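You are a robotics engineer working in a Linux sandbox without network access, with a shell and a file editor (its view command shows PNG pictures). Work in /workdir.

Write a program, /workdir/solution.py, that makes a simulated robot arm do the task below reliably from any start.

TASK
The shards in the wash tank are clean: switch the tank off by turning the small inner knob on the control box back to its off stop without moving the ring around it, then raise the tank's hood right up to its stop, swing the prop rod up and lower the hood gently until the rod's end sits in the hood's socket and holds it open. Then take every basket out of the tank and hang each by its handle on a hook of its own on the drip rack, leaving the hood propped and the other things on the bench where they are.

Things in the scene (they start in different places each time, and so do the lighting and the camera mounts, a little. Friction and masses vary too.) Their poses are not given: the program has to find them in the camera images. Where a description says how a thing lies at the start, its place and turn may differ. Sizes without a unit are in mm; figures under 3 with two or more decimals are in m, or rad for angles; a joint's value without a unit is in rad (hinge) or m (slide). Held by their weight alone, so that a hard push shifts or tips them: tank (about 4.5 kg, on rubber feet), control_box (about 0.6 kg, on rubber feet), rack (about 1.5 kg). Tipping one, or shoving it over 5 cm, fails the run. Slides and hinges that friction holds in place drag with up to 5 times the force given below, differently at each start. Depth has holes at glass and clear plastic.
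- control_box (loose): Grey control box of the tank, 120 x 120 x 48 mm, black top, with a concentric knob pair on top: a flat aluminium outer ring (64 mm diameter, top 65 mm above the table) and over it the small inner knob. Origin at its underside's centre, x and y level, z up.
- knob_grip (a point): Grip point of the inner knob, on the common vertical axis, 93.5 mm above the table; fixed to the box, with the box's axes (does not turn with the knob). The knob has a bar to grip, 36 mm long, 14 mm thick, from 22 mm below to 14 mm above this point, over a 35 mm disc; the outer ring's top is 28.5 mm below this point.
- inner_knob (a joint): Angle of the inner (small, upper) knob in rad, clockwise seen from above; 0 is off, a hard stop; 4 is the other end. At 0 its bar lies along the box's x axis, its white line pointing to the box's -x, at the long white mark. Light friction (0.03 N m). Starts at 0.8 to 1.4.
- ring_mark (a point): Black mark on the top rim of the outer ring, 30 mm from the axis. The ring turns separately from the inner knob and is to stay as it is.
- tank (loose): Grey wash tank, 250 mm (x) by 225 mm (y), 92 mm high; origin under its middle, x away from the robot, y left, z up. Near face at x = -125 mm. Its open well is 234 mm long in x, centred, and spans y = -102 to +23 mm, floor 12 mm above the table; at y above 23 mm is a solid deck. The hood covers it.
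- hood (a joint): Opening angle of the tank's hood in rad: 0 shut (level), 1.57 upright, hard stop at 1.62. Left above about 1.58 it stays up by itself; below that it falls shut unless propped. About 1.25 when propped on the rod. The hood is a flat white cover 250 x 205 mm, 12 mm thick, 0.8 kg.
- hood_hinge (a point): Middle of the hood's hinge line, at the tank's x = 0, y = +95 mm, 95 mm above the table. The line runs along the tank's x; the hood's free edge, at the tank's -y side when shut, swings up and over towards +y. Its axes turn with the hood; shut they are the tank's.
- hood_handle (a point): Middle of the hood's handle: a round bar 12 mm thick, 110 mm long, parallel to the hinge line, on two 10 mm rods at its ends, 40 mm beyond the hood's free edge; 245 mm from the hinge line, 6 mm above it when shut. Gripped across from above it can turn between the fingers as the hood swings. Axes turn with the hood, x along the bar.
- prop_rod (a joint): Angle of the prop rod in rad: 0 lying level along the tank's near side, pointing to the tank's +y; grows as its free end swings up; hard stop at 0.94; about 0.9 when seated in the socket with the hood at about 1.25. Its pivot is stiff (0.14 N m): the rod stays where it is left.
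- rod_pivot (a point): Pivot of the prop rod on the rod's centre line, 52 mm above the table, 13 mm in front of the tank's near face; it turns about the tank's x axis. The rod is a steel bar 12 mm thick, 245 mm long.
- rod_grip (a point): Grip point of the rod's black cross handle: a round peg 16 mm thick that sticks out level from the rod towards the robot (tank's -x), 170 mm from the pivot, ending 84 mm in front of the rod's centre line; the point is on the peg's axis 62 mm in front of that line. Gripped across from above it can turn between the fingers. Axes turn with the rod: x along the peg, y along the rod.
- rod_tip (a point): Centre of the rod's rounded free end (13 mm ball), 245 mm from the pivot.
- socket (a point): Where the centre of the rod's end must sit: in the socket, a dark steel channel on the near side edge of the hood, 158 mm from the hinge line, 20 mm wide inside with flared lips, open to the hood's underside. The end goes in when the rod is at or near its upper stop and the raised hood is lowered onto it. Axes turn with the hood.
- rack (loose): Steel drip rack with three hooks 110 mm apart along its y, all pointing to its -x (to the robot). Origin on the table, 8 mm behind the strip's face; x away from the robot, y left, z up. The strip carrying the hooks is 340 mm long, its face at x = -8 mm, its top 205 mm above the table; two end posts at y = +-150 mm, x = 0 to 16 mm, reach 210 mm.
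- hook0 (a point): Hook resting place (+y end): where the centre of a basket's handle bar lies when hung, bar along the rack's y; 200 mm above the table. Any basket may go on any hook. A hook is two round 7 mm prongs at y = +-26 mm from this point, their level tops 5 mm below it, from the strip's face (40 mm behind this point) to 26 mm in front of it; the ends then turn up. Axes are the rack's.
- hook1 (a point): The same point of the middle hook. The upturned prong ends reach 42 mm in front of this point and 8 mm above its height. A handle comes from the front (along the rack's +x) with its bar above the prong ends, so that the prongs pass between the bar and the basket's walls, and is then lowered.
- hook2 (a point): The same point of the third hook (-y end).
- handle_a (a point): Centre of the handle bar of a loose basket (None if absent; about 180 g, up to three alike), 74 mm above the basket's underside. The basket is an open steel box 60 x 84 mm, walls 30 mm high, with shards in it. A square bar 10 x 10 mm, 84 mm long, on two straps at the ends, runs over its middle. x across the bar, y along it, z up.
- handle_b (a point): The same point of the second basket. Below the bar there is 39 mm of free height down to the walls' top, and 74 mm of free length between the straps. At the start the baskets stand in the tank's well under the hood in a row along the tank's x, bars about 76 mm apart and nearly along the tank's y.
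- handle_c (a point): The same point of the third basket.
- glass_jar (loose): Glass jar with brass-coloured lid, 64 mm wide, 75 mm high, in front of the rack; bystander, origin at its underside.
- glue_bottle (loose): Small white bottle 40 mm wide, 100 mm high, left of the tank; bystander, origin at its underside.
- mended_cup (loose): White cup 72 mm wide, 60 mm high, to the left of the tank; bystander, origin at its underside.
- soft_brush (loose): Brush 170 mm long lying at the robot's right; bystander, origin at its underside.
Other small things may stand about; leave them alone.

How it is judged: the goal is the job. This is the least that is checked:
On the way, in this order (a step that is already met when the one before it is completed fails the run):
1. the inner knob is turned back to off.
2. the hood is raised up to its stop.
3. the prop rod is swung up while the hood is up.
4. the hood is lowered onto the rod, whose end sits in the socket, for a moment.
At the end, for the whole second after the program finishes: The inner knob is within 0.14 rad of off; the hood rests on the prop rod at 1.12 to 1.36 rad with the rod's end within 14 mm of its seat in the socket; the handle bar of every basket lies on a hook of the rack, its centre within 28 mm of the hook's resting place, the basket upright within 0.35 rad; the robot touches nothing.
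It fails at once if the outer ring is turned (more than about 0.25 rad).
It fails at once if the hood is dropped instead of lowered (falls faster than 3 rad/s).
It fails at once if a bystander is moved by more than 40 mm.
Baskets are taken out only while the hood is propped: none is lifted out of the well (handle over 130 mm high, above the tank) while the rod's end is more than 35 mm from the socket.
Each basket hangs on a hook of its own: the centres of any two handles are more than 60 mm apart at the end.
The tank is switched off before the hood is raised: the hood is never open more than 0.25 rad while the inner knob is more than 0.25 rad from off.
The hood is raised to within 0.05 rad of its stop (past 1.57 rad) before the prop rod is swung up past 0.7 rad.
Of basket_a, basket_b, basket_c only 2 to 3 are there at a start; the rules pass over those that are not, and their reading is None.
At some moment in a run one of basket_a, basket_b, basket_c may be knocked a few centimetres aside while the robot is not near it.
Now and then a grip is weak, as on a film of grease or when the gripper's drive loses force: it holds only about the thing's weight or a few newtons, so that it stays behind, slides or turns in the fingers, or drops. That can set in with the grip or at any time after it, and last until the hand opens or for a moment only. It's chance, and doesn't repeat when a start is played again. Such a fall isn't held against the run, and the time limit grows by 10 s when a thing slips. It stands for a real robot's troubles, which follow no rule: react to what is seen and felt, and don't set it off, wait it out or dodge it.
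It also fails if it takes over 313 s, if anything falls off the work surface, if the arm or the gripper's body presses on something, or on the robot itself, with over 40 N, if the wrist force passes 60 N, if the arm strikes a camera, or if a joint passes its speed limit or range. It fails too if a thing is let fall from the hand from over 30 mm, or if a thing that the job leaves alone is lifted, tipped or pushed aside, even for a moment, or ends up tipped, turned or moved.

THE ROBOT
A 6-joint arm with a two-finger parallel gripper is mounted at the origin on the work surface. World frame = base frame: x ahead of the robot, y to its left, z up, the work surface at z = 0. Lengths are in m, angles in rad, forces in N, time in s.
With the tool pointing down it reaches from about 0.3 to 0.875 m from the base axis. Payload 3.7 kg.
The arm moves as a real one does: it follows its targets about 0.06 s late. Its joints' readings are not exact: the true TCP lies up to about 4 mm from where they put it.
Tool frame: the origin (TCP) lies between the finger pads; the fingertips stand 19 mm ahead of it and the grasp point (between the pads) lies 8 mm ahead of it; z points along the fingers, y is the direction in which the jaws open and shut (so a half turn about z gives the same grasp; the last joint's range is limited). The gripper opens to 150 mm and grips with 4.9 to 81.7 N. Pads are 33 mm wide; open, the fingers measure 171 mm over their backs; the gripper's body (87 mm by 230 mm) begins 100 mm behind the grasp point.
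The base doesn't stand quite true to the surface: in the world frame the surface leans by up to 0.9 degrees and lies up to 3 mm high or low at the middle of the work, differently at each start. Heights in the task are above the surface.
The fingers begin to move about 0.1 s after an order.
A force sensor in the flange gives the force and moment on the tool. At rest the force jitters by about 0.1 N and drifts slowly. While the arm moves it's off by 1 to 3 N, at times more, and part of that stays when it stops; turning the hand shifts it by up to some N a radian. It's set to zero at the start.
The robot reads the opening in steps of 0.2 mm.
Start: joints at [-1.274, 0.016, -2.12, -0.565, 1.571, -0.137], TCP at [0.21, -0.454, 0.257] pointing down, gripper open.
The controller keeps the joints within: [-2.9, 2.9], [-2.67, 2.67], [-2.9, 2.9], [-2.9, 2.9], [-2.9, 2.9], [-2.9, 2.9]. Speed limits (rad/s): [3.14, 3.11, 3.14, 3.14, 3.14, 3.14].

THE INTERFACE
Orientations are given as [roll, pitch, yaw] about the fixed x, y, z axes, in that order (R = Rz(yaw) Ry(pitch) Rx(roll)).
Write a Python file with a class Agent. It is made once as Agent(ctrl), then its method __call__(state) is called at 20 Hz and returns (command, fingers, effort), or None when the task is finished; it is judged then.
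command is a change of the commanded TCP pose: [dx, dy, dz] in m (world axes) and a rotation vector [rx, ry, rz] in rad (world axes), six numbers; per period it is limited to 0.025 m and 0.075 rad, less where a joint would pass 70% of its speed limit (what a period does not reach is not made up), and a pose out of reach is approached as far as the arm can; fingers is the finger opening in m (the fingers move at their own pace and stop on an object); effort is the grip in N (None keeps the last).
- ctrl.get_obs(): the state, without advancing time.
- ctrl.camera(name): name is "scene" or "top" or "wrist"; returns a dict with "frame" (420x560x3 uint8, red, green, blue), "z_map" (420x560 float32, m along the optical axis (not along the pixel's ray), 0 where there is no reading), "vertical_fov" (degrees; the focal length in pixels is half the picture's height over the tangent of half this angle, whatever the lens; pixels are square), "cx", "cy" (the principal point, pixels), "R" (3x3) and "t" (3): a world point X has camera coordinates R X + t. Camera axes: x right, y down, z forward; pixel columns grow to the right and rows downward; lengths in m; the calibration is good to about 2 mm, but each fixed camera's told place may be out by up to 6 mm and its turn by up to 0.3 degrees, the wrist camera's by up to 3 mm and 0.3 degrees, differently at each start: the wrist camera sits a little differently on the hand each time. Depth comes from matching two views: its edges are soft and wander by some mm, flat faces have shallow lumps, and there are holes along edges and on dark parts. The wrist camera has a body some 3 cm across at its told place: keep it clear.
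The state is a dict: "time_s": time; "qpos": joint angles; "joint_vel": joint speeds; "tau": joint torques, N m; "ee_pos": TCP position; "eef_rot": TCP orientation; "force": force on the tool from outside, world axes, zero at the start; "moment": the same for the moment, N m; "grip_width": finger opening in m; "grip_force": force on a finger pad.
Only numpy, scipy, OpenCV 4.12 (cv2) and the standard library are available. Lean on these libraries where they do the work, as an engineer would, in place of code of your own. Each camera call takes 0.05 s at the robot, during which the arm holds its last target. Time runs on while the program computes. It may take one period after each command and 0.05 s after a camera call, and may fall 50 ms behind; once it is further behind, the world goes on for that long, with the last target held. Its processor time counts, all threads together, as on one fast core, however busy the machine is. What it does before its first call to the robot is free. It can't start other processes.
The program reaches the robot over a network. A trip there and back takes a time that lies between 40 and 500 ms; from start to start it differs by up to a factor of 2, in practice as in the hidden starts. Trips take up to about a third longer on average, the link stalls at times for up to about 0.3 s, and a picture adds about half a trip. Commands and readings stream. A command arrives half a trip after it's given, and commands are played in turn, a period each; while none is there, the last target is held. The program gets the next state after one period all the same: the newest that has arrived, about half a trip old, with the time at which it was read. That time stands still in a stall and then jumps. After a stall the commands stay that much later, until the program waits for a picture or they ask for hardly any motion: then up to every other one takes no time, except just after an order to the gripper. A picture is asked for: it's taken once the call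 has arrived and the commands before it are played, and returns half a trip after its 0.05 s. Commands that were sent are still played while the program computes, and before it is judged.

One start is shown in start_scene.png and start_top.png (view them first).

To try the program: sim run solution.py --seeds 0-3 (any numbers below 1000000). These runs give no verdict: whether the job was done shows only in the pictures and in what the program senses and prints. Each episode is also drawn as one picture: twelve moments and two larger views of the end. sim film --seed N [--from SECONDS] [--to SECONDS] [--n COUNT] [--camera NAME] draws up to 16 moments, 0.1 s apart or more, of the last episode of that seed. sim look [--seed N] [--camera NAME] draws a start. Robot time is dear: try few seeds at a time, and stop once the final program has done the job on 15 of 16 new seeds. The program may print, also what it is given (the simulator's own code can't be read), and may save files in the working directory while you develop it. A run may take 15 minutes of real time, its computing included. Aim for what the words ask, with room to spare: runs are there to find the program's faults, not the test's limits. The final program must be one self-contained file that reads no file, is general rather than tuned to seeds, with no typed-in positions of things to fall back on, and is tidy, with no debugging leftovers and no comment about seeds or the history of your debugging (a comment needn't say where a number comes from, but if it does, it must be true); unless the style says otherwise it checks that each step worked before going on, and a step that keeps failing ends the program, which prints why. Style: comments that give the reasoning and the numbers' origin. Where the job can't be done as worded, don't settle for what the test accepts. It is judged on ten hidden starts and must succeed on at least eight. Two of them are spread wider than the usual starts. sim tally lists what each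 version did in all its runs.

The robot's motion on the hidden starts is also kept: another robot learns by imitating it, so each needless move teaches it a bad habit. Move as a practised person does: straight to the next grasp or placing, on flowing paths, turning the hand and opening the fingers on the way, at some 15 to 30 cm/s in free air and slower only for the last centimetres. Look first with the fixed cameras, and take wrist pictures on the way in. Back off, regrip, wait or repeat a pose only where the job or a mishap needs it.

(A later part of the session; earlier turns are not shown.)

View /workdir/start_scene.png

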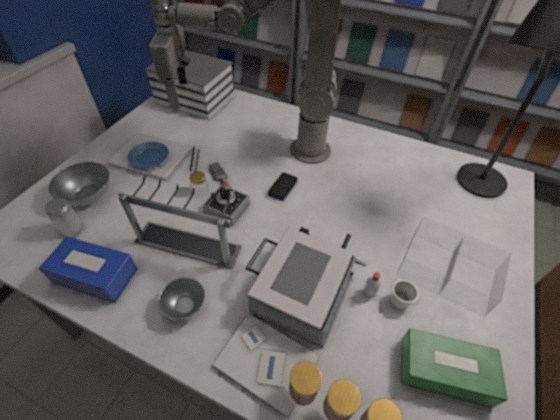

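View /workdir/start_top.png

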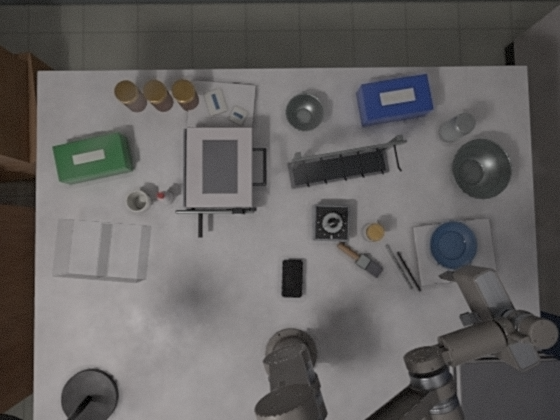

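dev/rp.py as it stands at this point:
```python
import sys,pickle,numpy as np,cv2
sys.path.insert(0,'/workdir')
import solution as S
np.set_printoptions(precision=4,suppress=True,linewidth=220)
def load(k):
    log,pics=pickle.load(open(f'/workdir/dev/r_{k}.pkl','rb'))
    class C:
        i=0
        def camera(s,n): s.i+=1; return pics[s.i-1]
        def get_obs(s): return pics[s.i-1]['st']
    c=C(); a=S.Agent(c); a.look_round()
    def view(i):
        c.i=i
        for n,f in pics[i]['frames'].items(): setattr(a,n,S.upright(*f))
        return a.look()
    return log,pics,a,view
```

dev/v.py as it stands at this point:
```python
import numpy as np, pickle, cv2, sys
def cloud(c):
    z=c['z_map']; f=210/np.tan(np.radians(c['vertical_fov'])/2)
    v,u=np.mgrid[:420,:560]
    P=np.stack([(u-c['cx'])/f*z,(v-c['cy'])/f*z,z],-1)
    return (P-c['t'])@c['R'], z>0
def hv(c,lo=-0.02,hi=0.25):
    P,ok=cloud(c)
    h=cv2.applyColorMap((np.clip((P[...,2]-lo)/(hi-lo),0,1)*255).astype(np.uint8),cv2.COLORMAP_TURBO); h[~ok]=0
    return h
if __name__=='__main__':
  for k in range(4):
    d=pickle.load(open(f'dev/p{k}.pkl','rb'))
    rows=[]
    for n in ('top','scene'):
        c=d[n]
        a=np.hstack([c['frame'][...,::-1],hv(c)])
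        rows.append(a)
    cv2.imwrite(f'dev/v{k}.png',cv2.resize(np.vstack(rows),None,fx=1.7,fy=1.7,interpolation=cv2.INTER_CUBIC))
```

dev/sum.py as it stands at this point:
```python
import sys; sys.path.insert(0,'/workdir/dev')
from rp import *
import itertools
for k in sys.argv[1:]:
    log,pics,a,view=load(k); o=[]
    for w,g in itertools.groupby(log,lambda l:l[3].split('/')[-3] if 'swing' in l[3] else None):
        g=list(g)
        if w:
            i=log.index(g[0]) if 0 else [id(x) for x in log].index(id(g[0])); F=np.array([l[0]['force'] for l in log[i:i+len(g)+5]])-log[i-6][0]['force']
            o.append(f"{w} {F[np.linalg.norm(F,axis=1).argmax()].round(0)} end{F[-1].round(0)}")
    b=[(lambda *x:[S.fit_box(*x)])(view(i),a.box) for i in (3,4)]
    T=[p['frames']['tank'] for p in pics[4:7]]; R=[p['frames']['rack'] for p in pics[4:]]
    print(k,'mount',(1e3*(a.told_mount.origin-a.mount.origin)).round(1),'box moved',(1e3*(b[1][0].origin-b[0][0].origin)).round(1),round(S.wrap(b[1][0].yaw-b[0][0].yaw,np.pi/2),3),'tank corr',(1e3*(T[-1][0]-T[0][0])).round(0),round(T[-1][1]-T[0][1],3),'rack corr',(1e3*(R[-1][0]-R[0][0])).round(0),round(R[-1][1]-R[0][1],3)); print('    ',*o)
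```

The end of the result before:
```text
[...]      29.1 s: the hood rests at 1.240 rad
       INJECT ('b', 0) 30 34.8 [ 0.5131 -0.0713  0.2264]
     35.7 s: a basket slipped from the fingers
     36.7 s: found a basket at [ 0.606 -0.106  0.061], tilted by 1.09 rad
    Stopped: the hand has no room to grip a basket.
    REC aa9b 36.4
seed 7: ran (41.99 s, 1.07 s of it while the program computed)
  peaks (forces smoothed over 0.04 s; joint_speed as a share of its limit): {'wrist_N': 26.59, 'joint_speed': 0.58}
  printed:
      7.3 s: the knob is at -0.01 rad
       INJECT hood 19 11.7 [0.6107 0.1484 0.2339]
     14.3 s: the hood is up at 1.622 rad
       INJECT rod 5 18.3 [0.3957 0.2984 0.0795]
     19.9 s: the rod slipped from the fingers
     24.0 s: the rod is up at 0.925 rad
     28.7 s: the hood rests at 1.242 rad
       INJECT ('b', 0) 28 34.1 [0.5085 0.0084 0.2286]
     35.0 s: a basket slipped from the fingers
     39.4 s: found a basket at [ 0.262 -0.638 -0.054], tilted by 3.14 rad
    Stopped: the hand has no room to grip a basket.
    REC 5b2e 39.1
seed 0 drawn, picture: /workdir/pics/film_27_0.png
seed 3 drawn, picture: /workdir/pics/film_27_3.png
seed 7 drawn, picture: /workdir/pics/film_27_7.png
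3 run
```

```bash
cd /workdir; python3 - <<'E'
import sys; sys.path.insert(0,'/workdir/dev')
from rp import *
from v import hv
im=[]
for k in ('7915','aa9b','5b2e'):
    log,pics,a,view=load(k)
    for i,p in enumerate(pics):
        if p['st']['time_s']>34.9:
            f=p['frame'][...,::-1].copy()
            if p['name']!='wrist': f=cv2.resize(f[70:280,140:420] if p['name']=='top' else f[120:330,100:380],None,fx=2,fy=2,interpolation=2)
            f=np.clip(f*1.2,0,255).astype('u1'); cv2.putText(f,f"{k} {i} {p['st']['time_s']:.1f} {p['where'][-20:]}",(5,15),0,.5,(0,0,255)); im.append(f)
while len(im)%4: im.append(im[0]*0)
cv2.imwrite('dev/a.png',np.vstack([np.hstack(im[i:i+4]) for i in range(0,len(im),4)]))
E
python3 dev/sum.py 7915 aa9b 5b2e
```

View /workdir/dev/a.png

```text
7915 mount [-2.5  0.1 -1.2] box moved [2.3 0.9 0.1] 0.033 tank corr [-3. -1.  1.] 0.018 rack corr [0. 0. 0.] 0.0
     lift_hood [-19. -25.  15.] end[-6. -1.  5.] raise_rod [ 5.  2. -5.] end[1. 1. 1.] raise_rod [  9.  -5. -14.] end[  7.  -1. -11.] lower_hood [-3.  2.  5.] end[-4.  0.  1.]
aa9b mount [-0.8 -0.7 -1.4] box moved [0.7 1.3 0.4] 0.155 tank corr [0. 0. 0.] 0.0 rack corr [0. 0. 0.] 0.0
     lift_hood [-16. -21.  17.] end[-6. -1.  5.] raise_rod [ 7. -0. -7.] end[-1.  0. -1.] raise_rod [  9.  -7. -12.] end[  8.  -2. -12.] lower_hood [-13.  -5.  10.] end[-13.  -5.  10.]
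5b2e mount [-0.8 -1.6 -1.8] box moved [ 1.2  0.7 -0. ] 0.082 tank corr [0. 0. 0.] 0.0 rack corr [0. 0. 0.] 0.0
     lift_hood [-14. -22.  16.] end[-4. -2.  6.] raise_rod [ 6.  0. -4.] end[ 0.  1. -0.] raise_rod [ 2.  9. -6.] end[ 3.  9. -5.] lower_hood [ 2. 13.  0.] end[0. 1. 1.]
```

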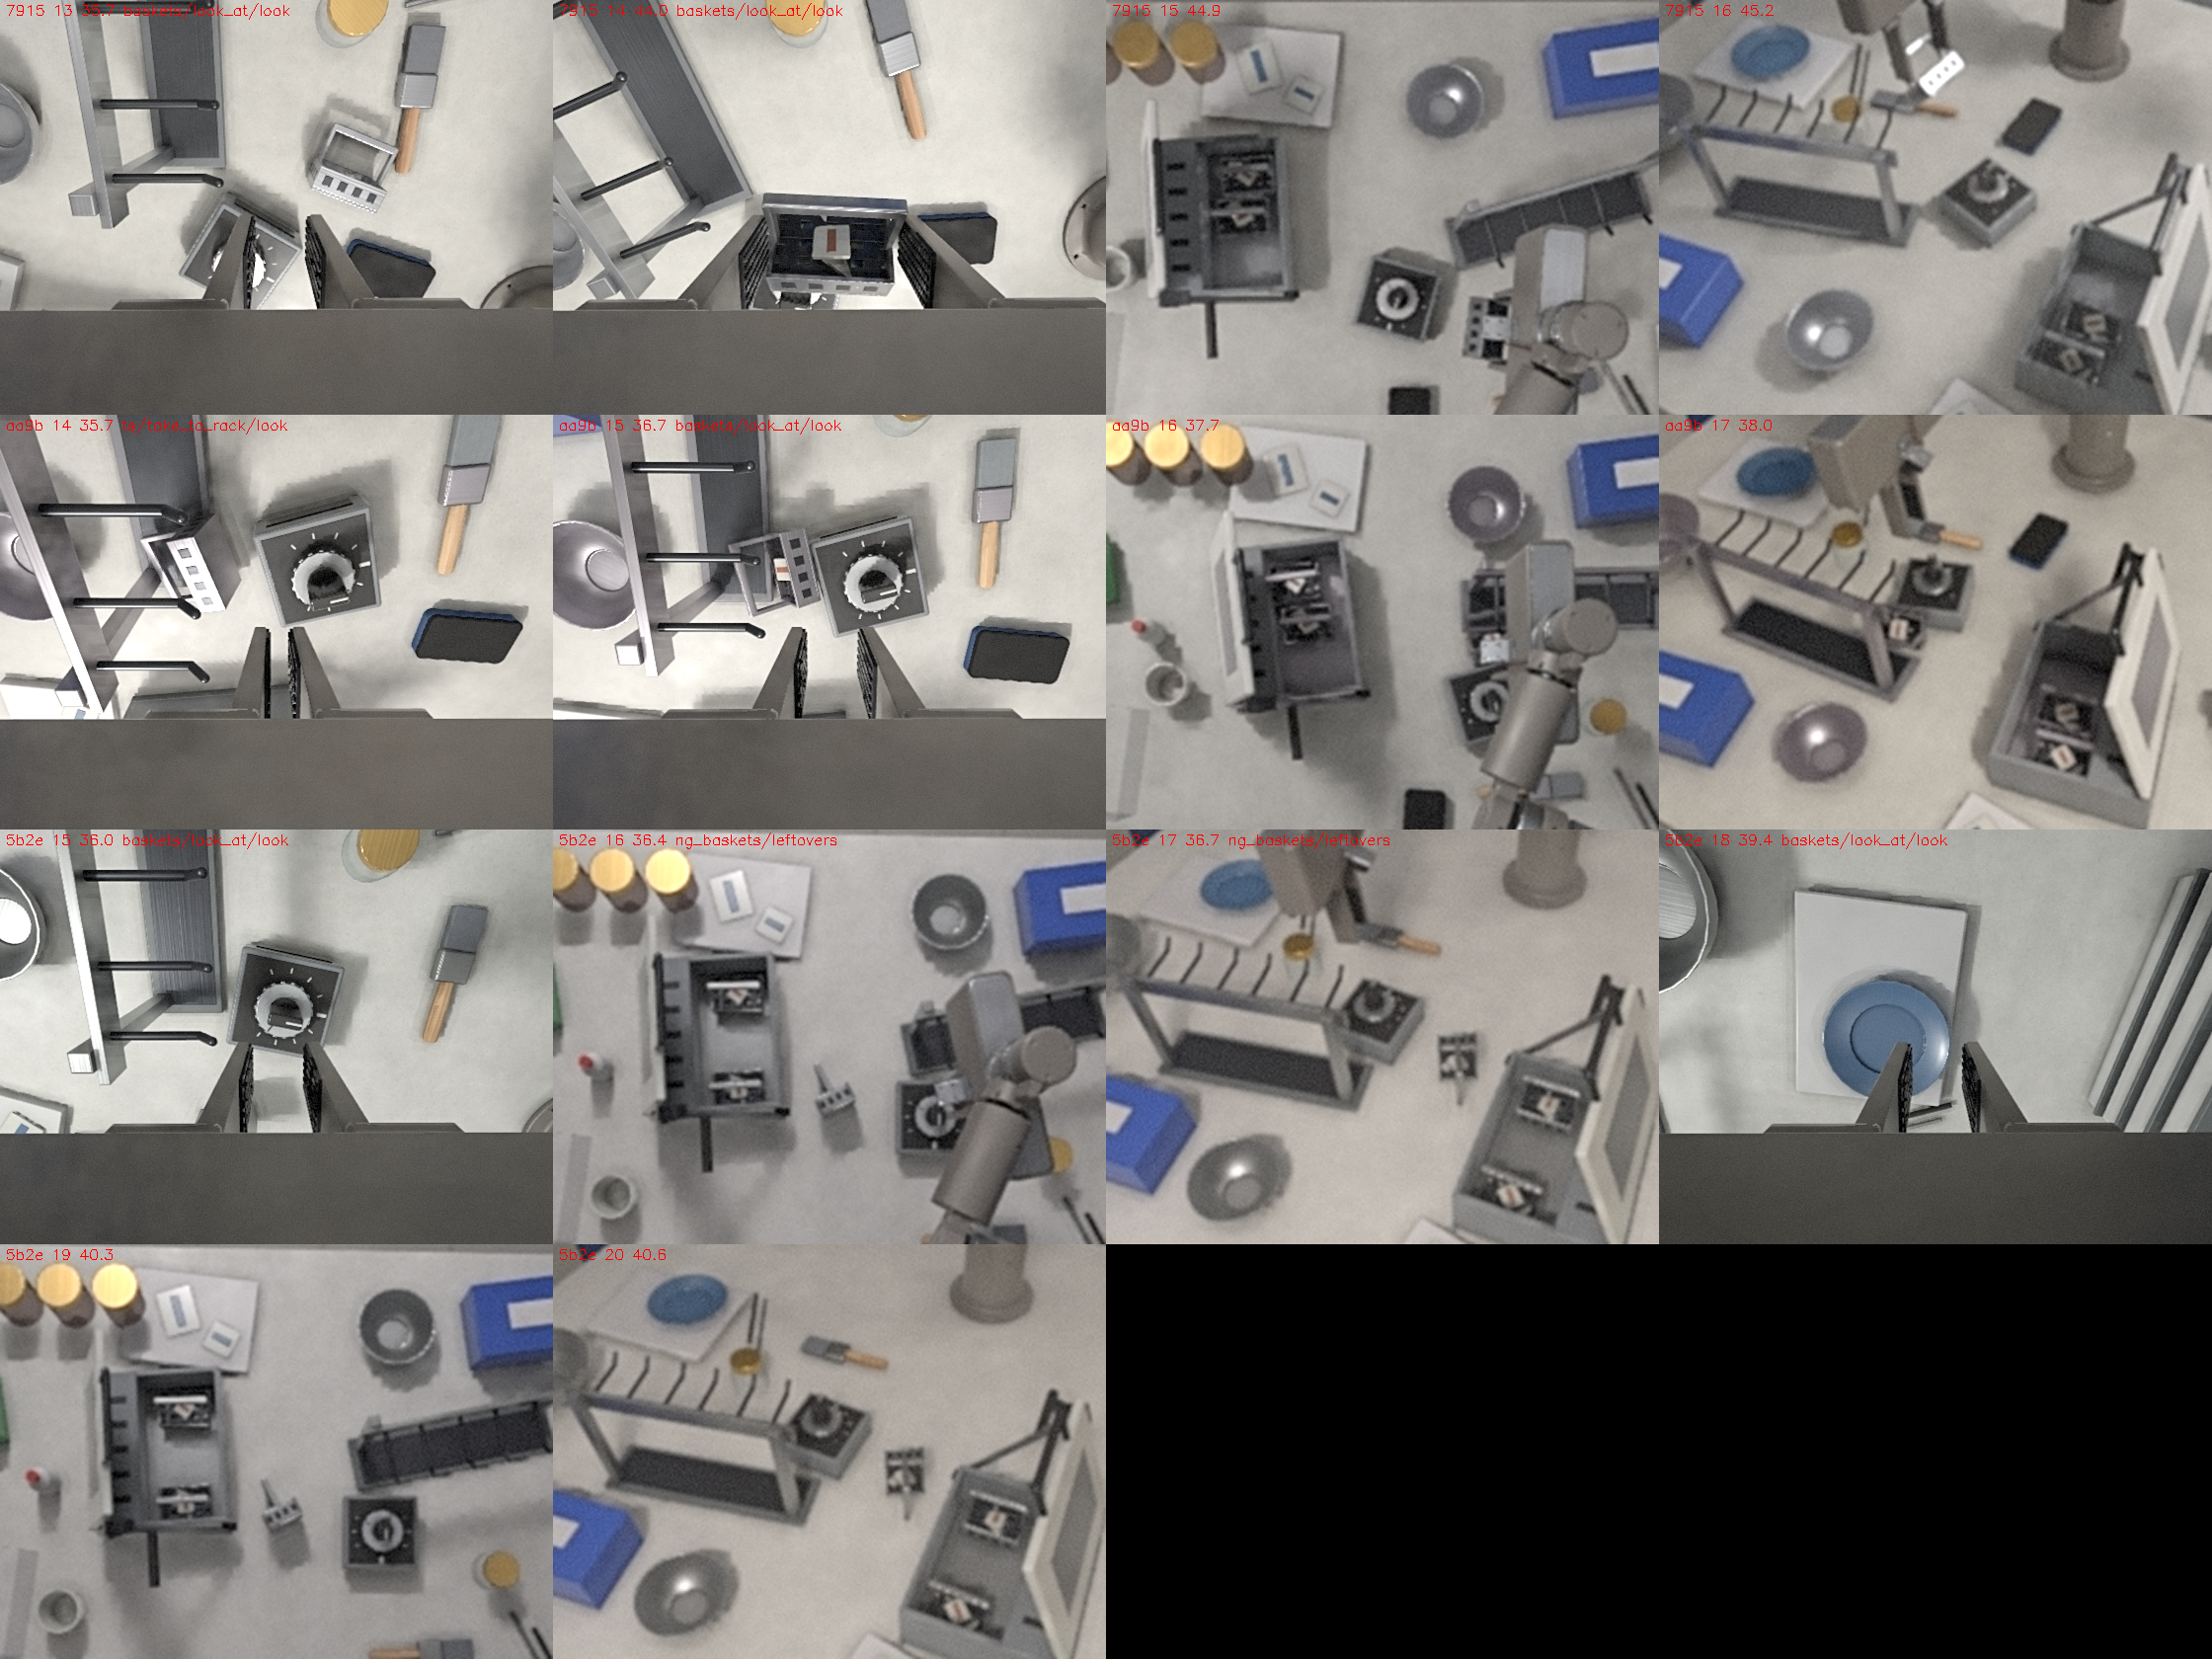

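```bash
cd /workdir; python3 - <<'E'
import sys; sys.path.insert(0,'/workdir/dev')
from rp import *
for k in ('aa9b','5b2e'):
    log,pics,a,view=load(k); print(k,[p['where'] for p in pics[3:7]])
    for i,(st,q,r,w) in enumerate(log):
        if ('turn_knob' in w or 'switch_off/grip' in w or 'switch_off/rel' in w) and i%2==0:
            a.state=st; f=a.felt_pose(); print('%.2f'%st['time_s'],w[-14:],f.round(4),'z %.4f'%q[2],st['force'].round(1),'%.2f'%st['moment'][2],st['grip_width'])
E
```

```text
aa9b ['switch_off/look_for/look', 'switch_off/turn_knob/look_for/look', 'switch_off/turn_knob/look_for/look', 'raise_hood/look_for/look']
4.47 witch_off/grip [ 0.4616 -0.1103  0.1056 -1.1549 -0.2963 -0.0046] z 0.1025 [-0.   0.  -0.3] 0.01 0.044919
4.57 witch_off/grip [ 0.4622 -0.1105  0.1019 -1.1556 -0.298  -0.0025] z 0.1025 [-0.2  0.1 -0.5] -0.00 0.044919
4.67 witch_off/grip [ 0.4625 -0.1107  0.1018 -1.1561 -0.2995 -0.0008] z 0.1025 [-0.2 -0.  -0.4] 0.01 0.044919
4.77 witch_off/grip [ 0.4627 -0.1107  0.1025 -1.1564 -0.3003  0.0003] z 0.1025 [-0.5  0.  -0.5] -0.01 0.040145
4.87 witch_off/grip [ 0.4627 -0.1107  0.1028 -1.1565 -0.3007  0.0008] z 0.1025 [-0.5  0.4 -0.3] 0.01 0.024304
4.97 rn_knob/follow [ 0.4625 -0.1108  0.1028 -1.1566 -0.301   0.0004] z 0.1024 [ 0.7 -0.3 -1.4] 0.01 0.013888
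5.07 rn_knob/follow [ 0.4625 -0.1108  0.1028 -1.1566 -0.301   0.0004] z 0.1022 [ 0.7 -0.7 -1.3] 0.02 0.013888
5.17 rn_knob/follow [ 0.4625 -0.1108  0.1028 -1.1567 -0.301   0.0004] z 0.1016 [ 0.5 -0.5 -1.7] 0.04 0.013888
5.27 rn_knob/follow [ 0.4626 -0.1103  0.1031 -1.1442 -0.3004  0.0008] z 0.1014 [ 0.5 -0.1 -6.8] 0.01 0.013888
5.37 rn_knob/follow [ 0.4625 -0.1101  0.103  -1.1053 -0.3007  0.0011] z 0.1014 [ 0.7 -0.1 -5.8] 0.02 0.013888
5.47 rn_knob/follow [ 0.4627 -0.1103  0.1029 -1.0328 -0.3019  0.0017] z 0.1013 [-0.4  0.4 -2.1] -0.15 0.013888
5.57 rn_knob/follow [ 0.4627 -0.1105  0.1028 -0.9442 -0.3028  0.0022] z 0.1012 [-1.   2.   3.5] -0.14 0.013888
5.67 rn_knob/follow [ 0.4626 -0.1106  0.1028 -0.8535 -0.3032  0.0024] z 0.1011 [-1.8  2.5  4.8] -0.09 0.013888
5.77 rn_knob/follow [ 0.4625 -0.1107  0.1028 -0.7625 -0.3035  0.0024] z 0.1011 [-2.1  2.9  5.5] -0.04 0.013888
5.87 rn_knob/follow [ 0.4624 -0.1108  0.1028 -0.6714 -0.304   0.0023] z 0.1010 [-2.2  4.1  5.7] -0.02 0.013888
5.97 rn_knob/follow [ 0.4624 -0.1109  0.1028 -0.5803 -0.3044  0.0022] z 0.1009 [-2.5  4.6  7.2] 0.02 0.013888
6.07 rn_knob/follow [ 0.4623 -0.111   0.1028 -0.4892 -0.3048  0.0021] z 0.1008 [-3.2  3.9  8.1] 0.07 0.013888
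6.17 rn_knob/follow [ 0.4623 -0.1111  0.1028 -0.3981 -0.3052  0.0019] z 0.1008 [-3.7  4.4  9.3] 0.09 0.013888
6.27 rn_knob/follow [ 0.4623 -0.1112  0.1028 -0.3069 -0.3056  0.0016] z 0.1007 [-5.3  6.3 12.7] 0.16 0.013888
6.37 rn_knob/follow [ 0.4623 -0.1113  0.1028 -0.2157 -0.3067  0.0011] z 0.1006 [-7.7  7.1 14.7] 0.22 0.013888
6.47 rn_knob/follow [ 0.4622 -0.1114  0.1028 -0.1246 -0.3071  0.0006] z 0.1006 [-4.4  5.2 14.8] 0.21 0.013888
6.57 rn_knob/follow [ 0.4622 -0.1115  0.1028 -0.0338 -0.3075  0.0002] z 0.1005 [-5.4  6.4 16. ] 0.27 0.013888
6.67 rn_knob/follow [ 0.4621 -0.1116  0.1028  0.0485 -0.3077  0.0001] z 0.1005 [-4.8  7.  14.1] 0.35 0.013888
6.77 rn_knob/follow [ 0.4621 -0.1117  0.1028  0.1033 -0.3077  0.0003] z 0.1005 [-4.1  7.5 11.8] 0.40 0.013888
7.21 rn_knob/follow [ 0.4622 -0.1118  0.1028  0.1665 -0.3077 -0.0008] z 0.1028 [-6.2  6.3 14.1] 0.39 0.013888
7.31 rn_knob/follow [ 0.4622 -0.1118  0.1028  0.1665 -0.3078 -0.0007] z 0.1028 [-6.1  5.9 13.8] 0.38 0.013888
7.41 rn_knob/follow [ 0.4622 -0.1118  0.1028  0.1691 -0.3078 -0.001 ] z 0.1028 [-6.9  5.7 16.8] 0.33 0.013888
7.51 rn_knob/follow [ 0.4622 -0.1118  0.1027  0.1924 -0.3078 -0.0018] z 0.1028 [-8.2  5.3 19.2] 0.36 0.013888
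7.61 rn_knob/follow [ 0.4622 -0.1118  0.1027  0.2334 -0.3077 -0.002 ] z 0.1028 [-8.7  5.8 18.9] 0.39 0.013888
7.71 f/release/hold [ 0.4622 -0.1119  0.1028  0.2774 -0.3077 -0.0019] z 0.1028 [-8.   6.3 16.8] 0.44 0.013888
8.14 f/release/hold [ 0.4624 -0.1125  0.1028  0.3192 -0.3071 -0.0028] z 0.1028 [-5.5  5.  12.7] 0.06 0.014105
8.24 f/release/hold [ 0.4624 -0.1125  0.1028  0.3192 -0.3071 -0.0028] z 0.1028 [-5.6  4.8 12.4] 0.05 0.014105
5b2e ['switch_off/look_for/look', 'switch_off/turn_knob/look_for/look', 'switch_off/turn_knob/look_for/look', 'raise_hood/look_for/look']
4.42 witch_off/grip [ 0.4787 -0.1079  0.1036 -0.9383 -0.2952 -0.0029] z 0.1017 [-0.   0.5 -0. ] 0.03 0.044919
4.53 witch_off/grip [ 0.4792 -0.1081  0.1007 -0.9387 -0.2974 -0.0013] z 0.1017 [-0.7  1.1 -0.2] 0.03 0.044919
4.62 witch_off/grip [ 0.4796 -0.108   0.1011 -0.9384 -0.2992 -0.0001] z 0.1017 [-1.1  1.4  0.4] 0.01 0.044919
4.72 witch_off/grip [ 0.4798 -0.1078  0.1017 -0.9382 -0.3003  0.0007] z 0.1017 [-0.7  1.4  0.5] 0.02 0.036673
4.83 witch_off/grip [ 0.4798 -0.1077  0.102  -0.9379 -0.3006  0.0008] z 0.1017 [-1.   1.3 -0. ] 0.02 0.020180999999999998
4.92 rn_knob/follow [ 0.4798 -0.1076  0.102  -0.9376 -0.3005  0.0009] z 0.1015 [-0.2  0.8 -0.2] 0.06 0.013888
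5.03 rn_knob/follow [ 0.4798 -0.1076  0.102  -0.9376 -0.3006  0.0008] z 0.1008 [ 0.1  0.7 -0.3] 0.06 0.013888
5.12 rn_knob/follow [ 0.4797 -0.1073  0.102  -0.9304 -0.3005  0.    ] z 0.1006 [-0.4  1.3 -4.6] 0.00 0.013888
5.22 rn_knob/follow [ 0.4797 -0.1066  0.102  -0.8983 -0.3007  0.0006] z 0.1005 [-1.3  1.3 -3.7] -0.06 0.013888
5.33 rn_knob/follow [ 0.48   -0.1067  0.102  -0.833  -0.3023  0.001 ] z 0.1004 [-3.8  2.2  1.4] -0.10 0.013888
5.42 rn_knob/follow [ 0.48   -0.1069  0.102  -0.7461 -0.3029  0.0014] z 0.1003 [-3.5  3.7  4.4] -0.05 0.013888
5.53 rn_knob/follow [ 0.4799 -0.107   0.1019 -0.6555 -0.3033  0.0016] z 0.1002 [-4.6  5.2  7.6] 0.00 0.013888
5.62 rn_knob/follow [ 0.4798 -0.1071  0.1019 -0.5645 -0.3037  0.0016] z 0.1001 [-5.2  4.6  7.8] 0.05 0.013888
5.72 rn_knob/follow [ 0.4798 -0.1072  0.1019 -0.4734 -0.3042  0.0014] z 0.0999 [-7.1  5.9  9.6] 0.09 0.013888
5.83 rn_knob/follow [ 0.4797 -0.1074  0.1019 -0.3824 -0.3046  0.0011] z 0.0998 [-8.7  5.6 11.4] 0.14 0.013888
5.92 rn_knob/follow [ 0.4798 -0.1076  0.1019 -0.2913 -0.3051  0.0007] z 0.0998 [-8.1  5.9 12.8] 0.19 0.013888
6.03 rn_knob/follow [ 0.48   -0.108   0.1019 -0.2099 -0.3066  0.0004] z 0.0997 [-8.   6.1 14. ] 0.22 0.013888
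6.12 rn_knob/follow [ 0.48   -0.1081  0.1019 -0.1403 -0.307   0.0001] z 0.0997 [-6.4  6.  12.1] 0.28 0.013888
6.22 rn_knob/follow [ 0.4799 -0.1082  0.1019 -0.0983 -0.3072  0.0001] z 0.0997 [-4.5  5.6 10.9] 0.25 0.013888
6.63 rn_knob/follow [ 0.4799 -0.1082  0.1019 -0.0546 -0.3072 -0.0006] z 0.1019 [-4.9  5.5 12.1] 0.25 0.013888
6.73 rn_knob/follow [ 0.4799 -0.1082  0.1019 -0.0546 -0.3072 -0.0006] z 0.1019 [-4.8  5.2 11.8] 0.26 0.013888
6.83 rn_knob/follow [ 0.48   -0.1082  0.1019 -0.0483 -0.3072 -0.0012] z 0.1019 [-5.9  4.3 13.5] 0.19 0.013888
6.93 rn_knob/follow [ 0.48   -0.1082  0.1019 -0.0201 -0.3071 -0.0019] z 0.1019 [-7.   3.6 14.3] 0.15 0.013888
7.33 f/release/hold [ 0.4799 -0.1087  0.1019  0.024  -0.3069 -0.0017] z 0.1019 [-4.2  3.9 10.2] -0.11 0.013888
7.43 f/release/hold [ 0.4799 -0.1087  0.1019  0.024  -0.307  -0.0017] z 0.1019 [-4.2  4.2 10.5] -0.10 0.013888
7.53 f/release/hold [ 0.4799 -0.1087  0.1019  0.024  -0.3069 -0.0017] z 0.1019 [-4.6  4.2 10. ] -0.10 0.013888
```

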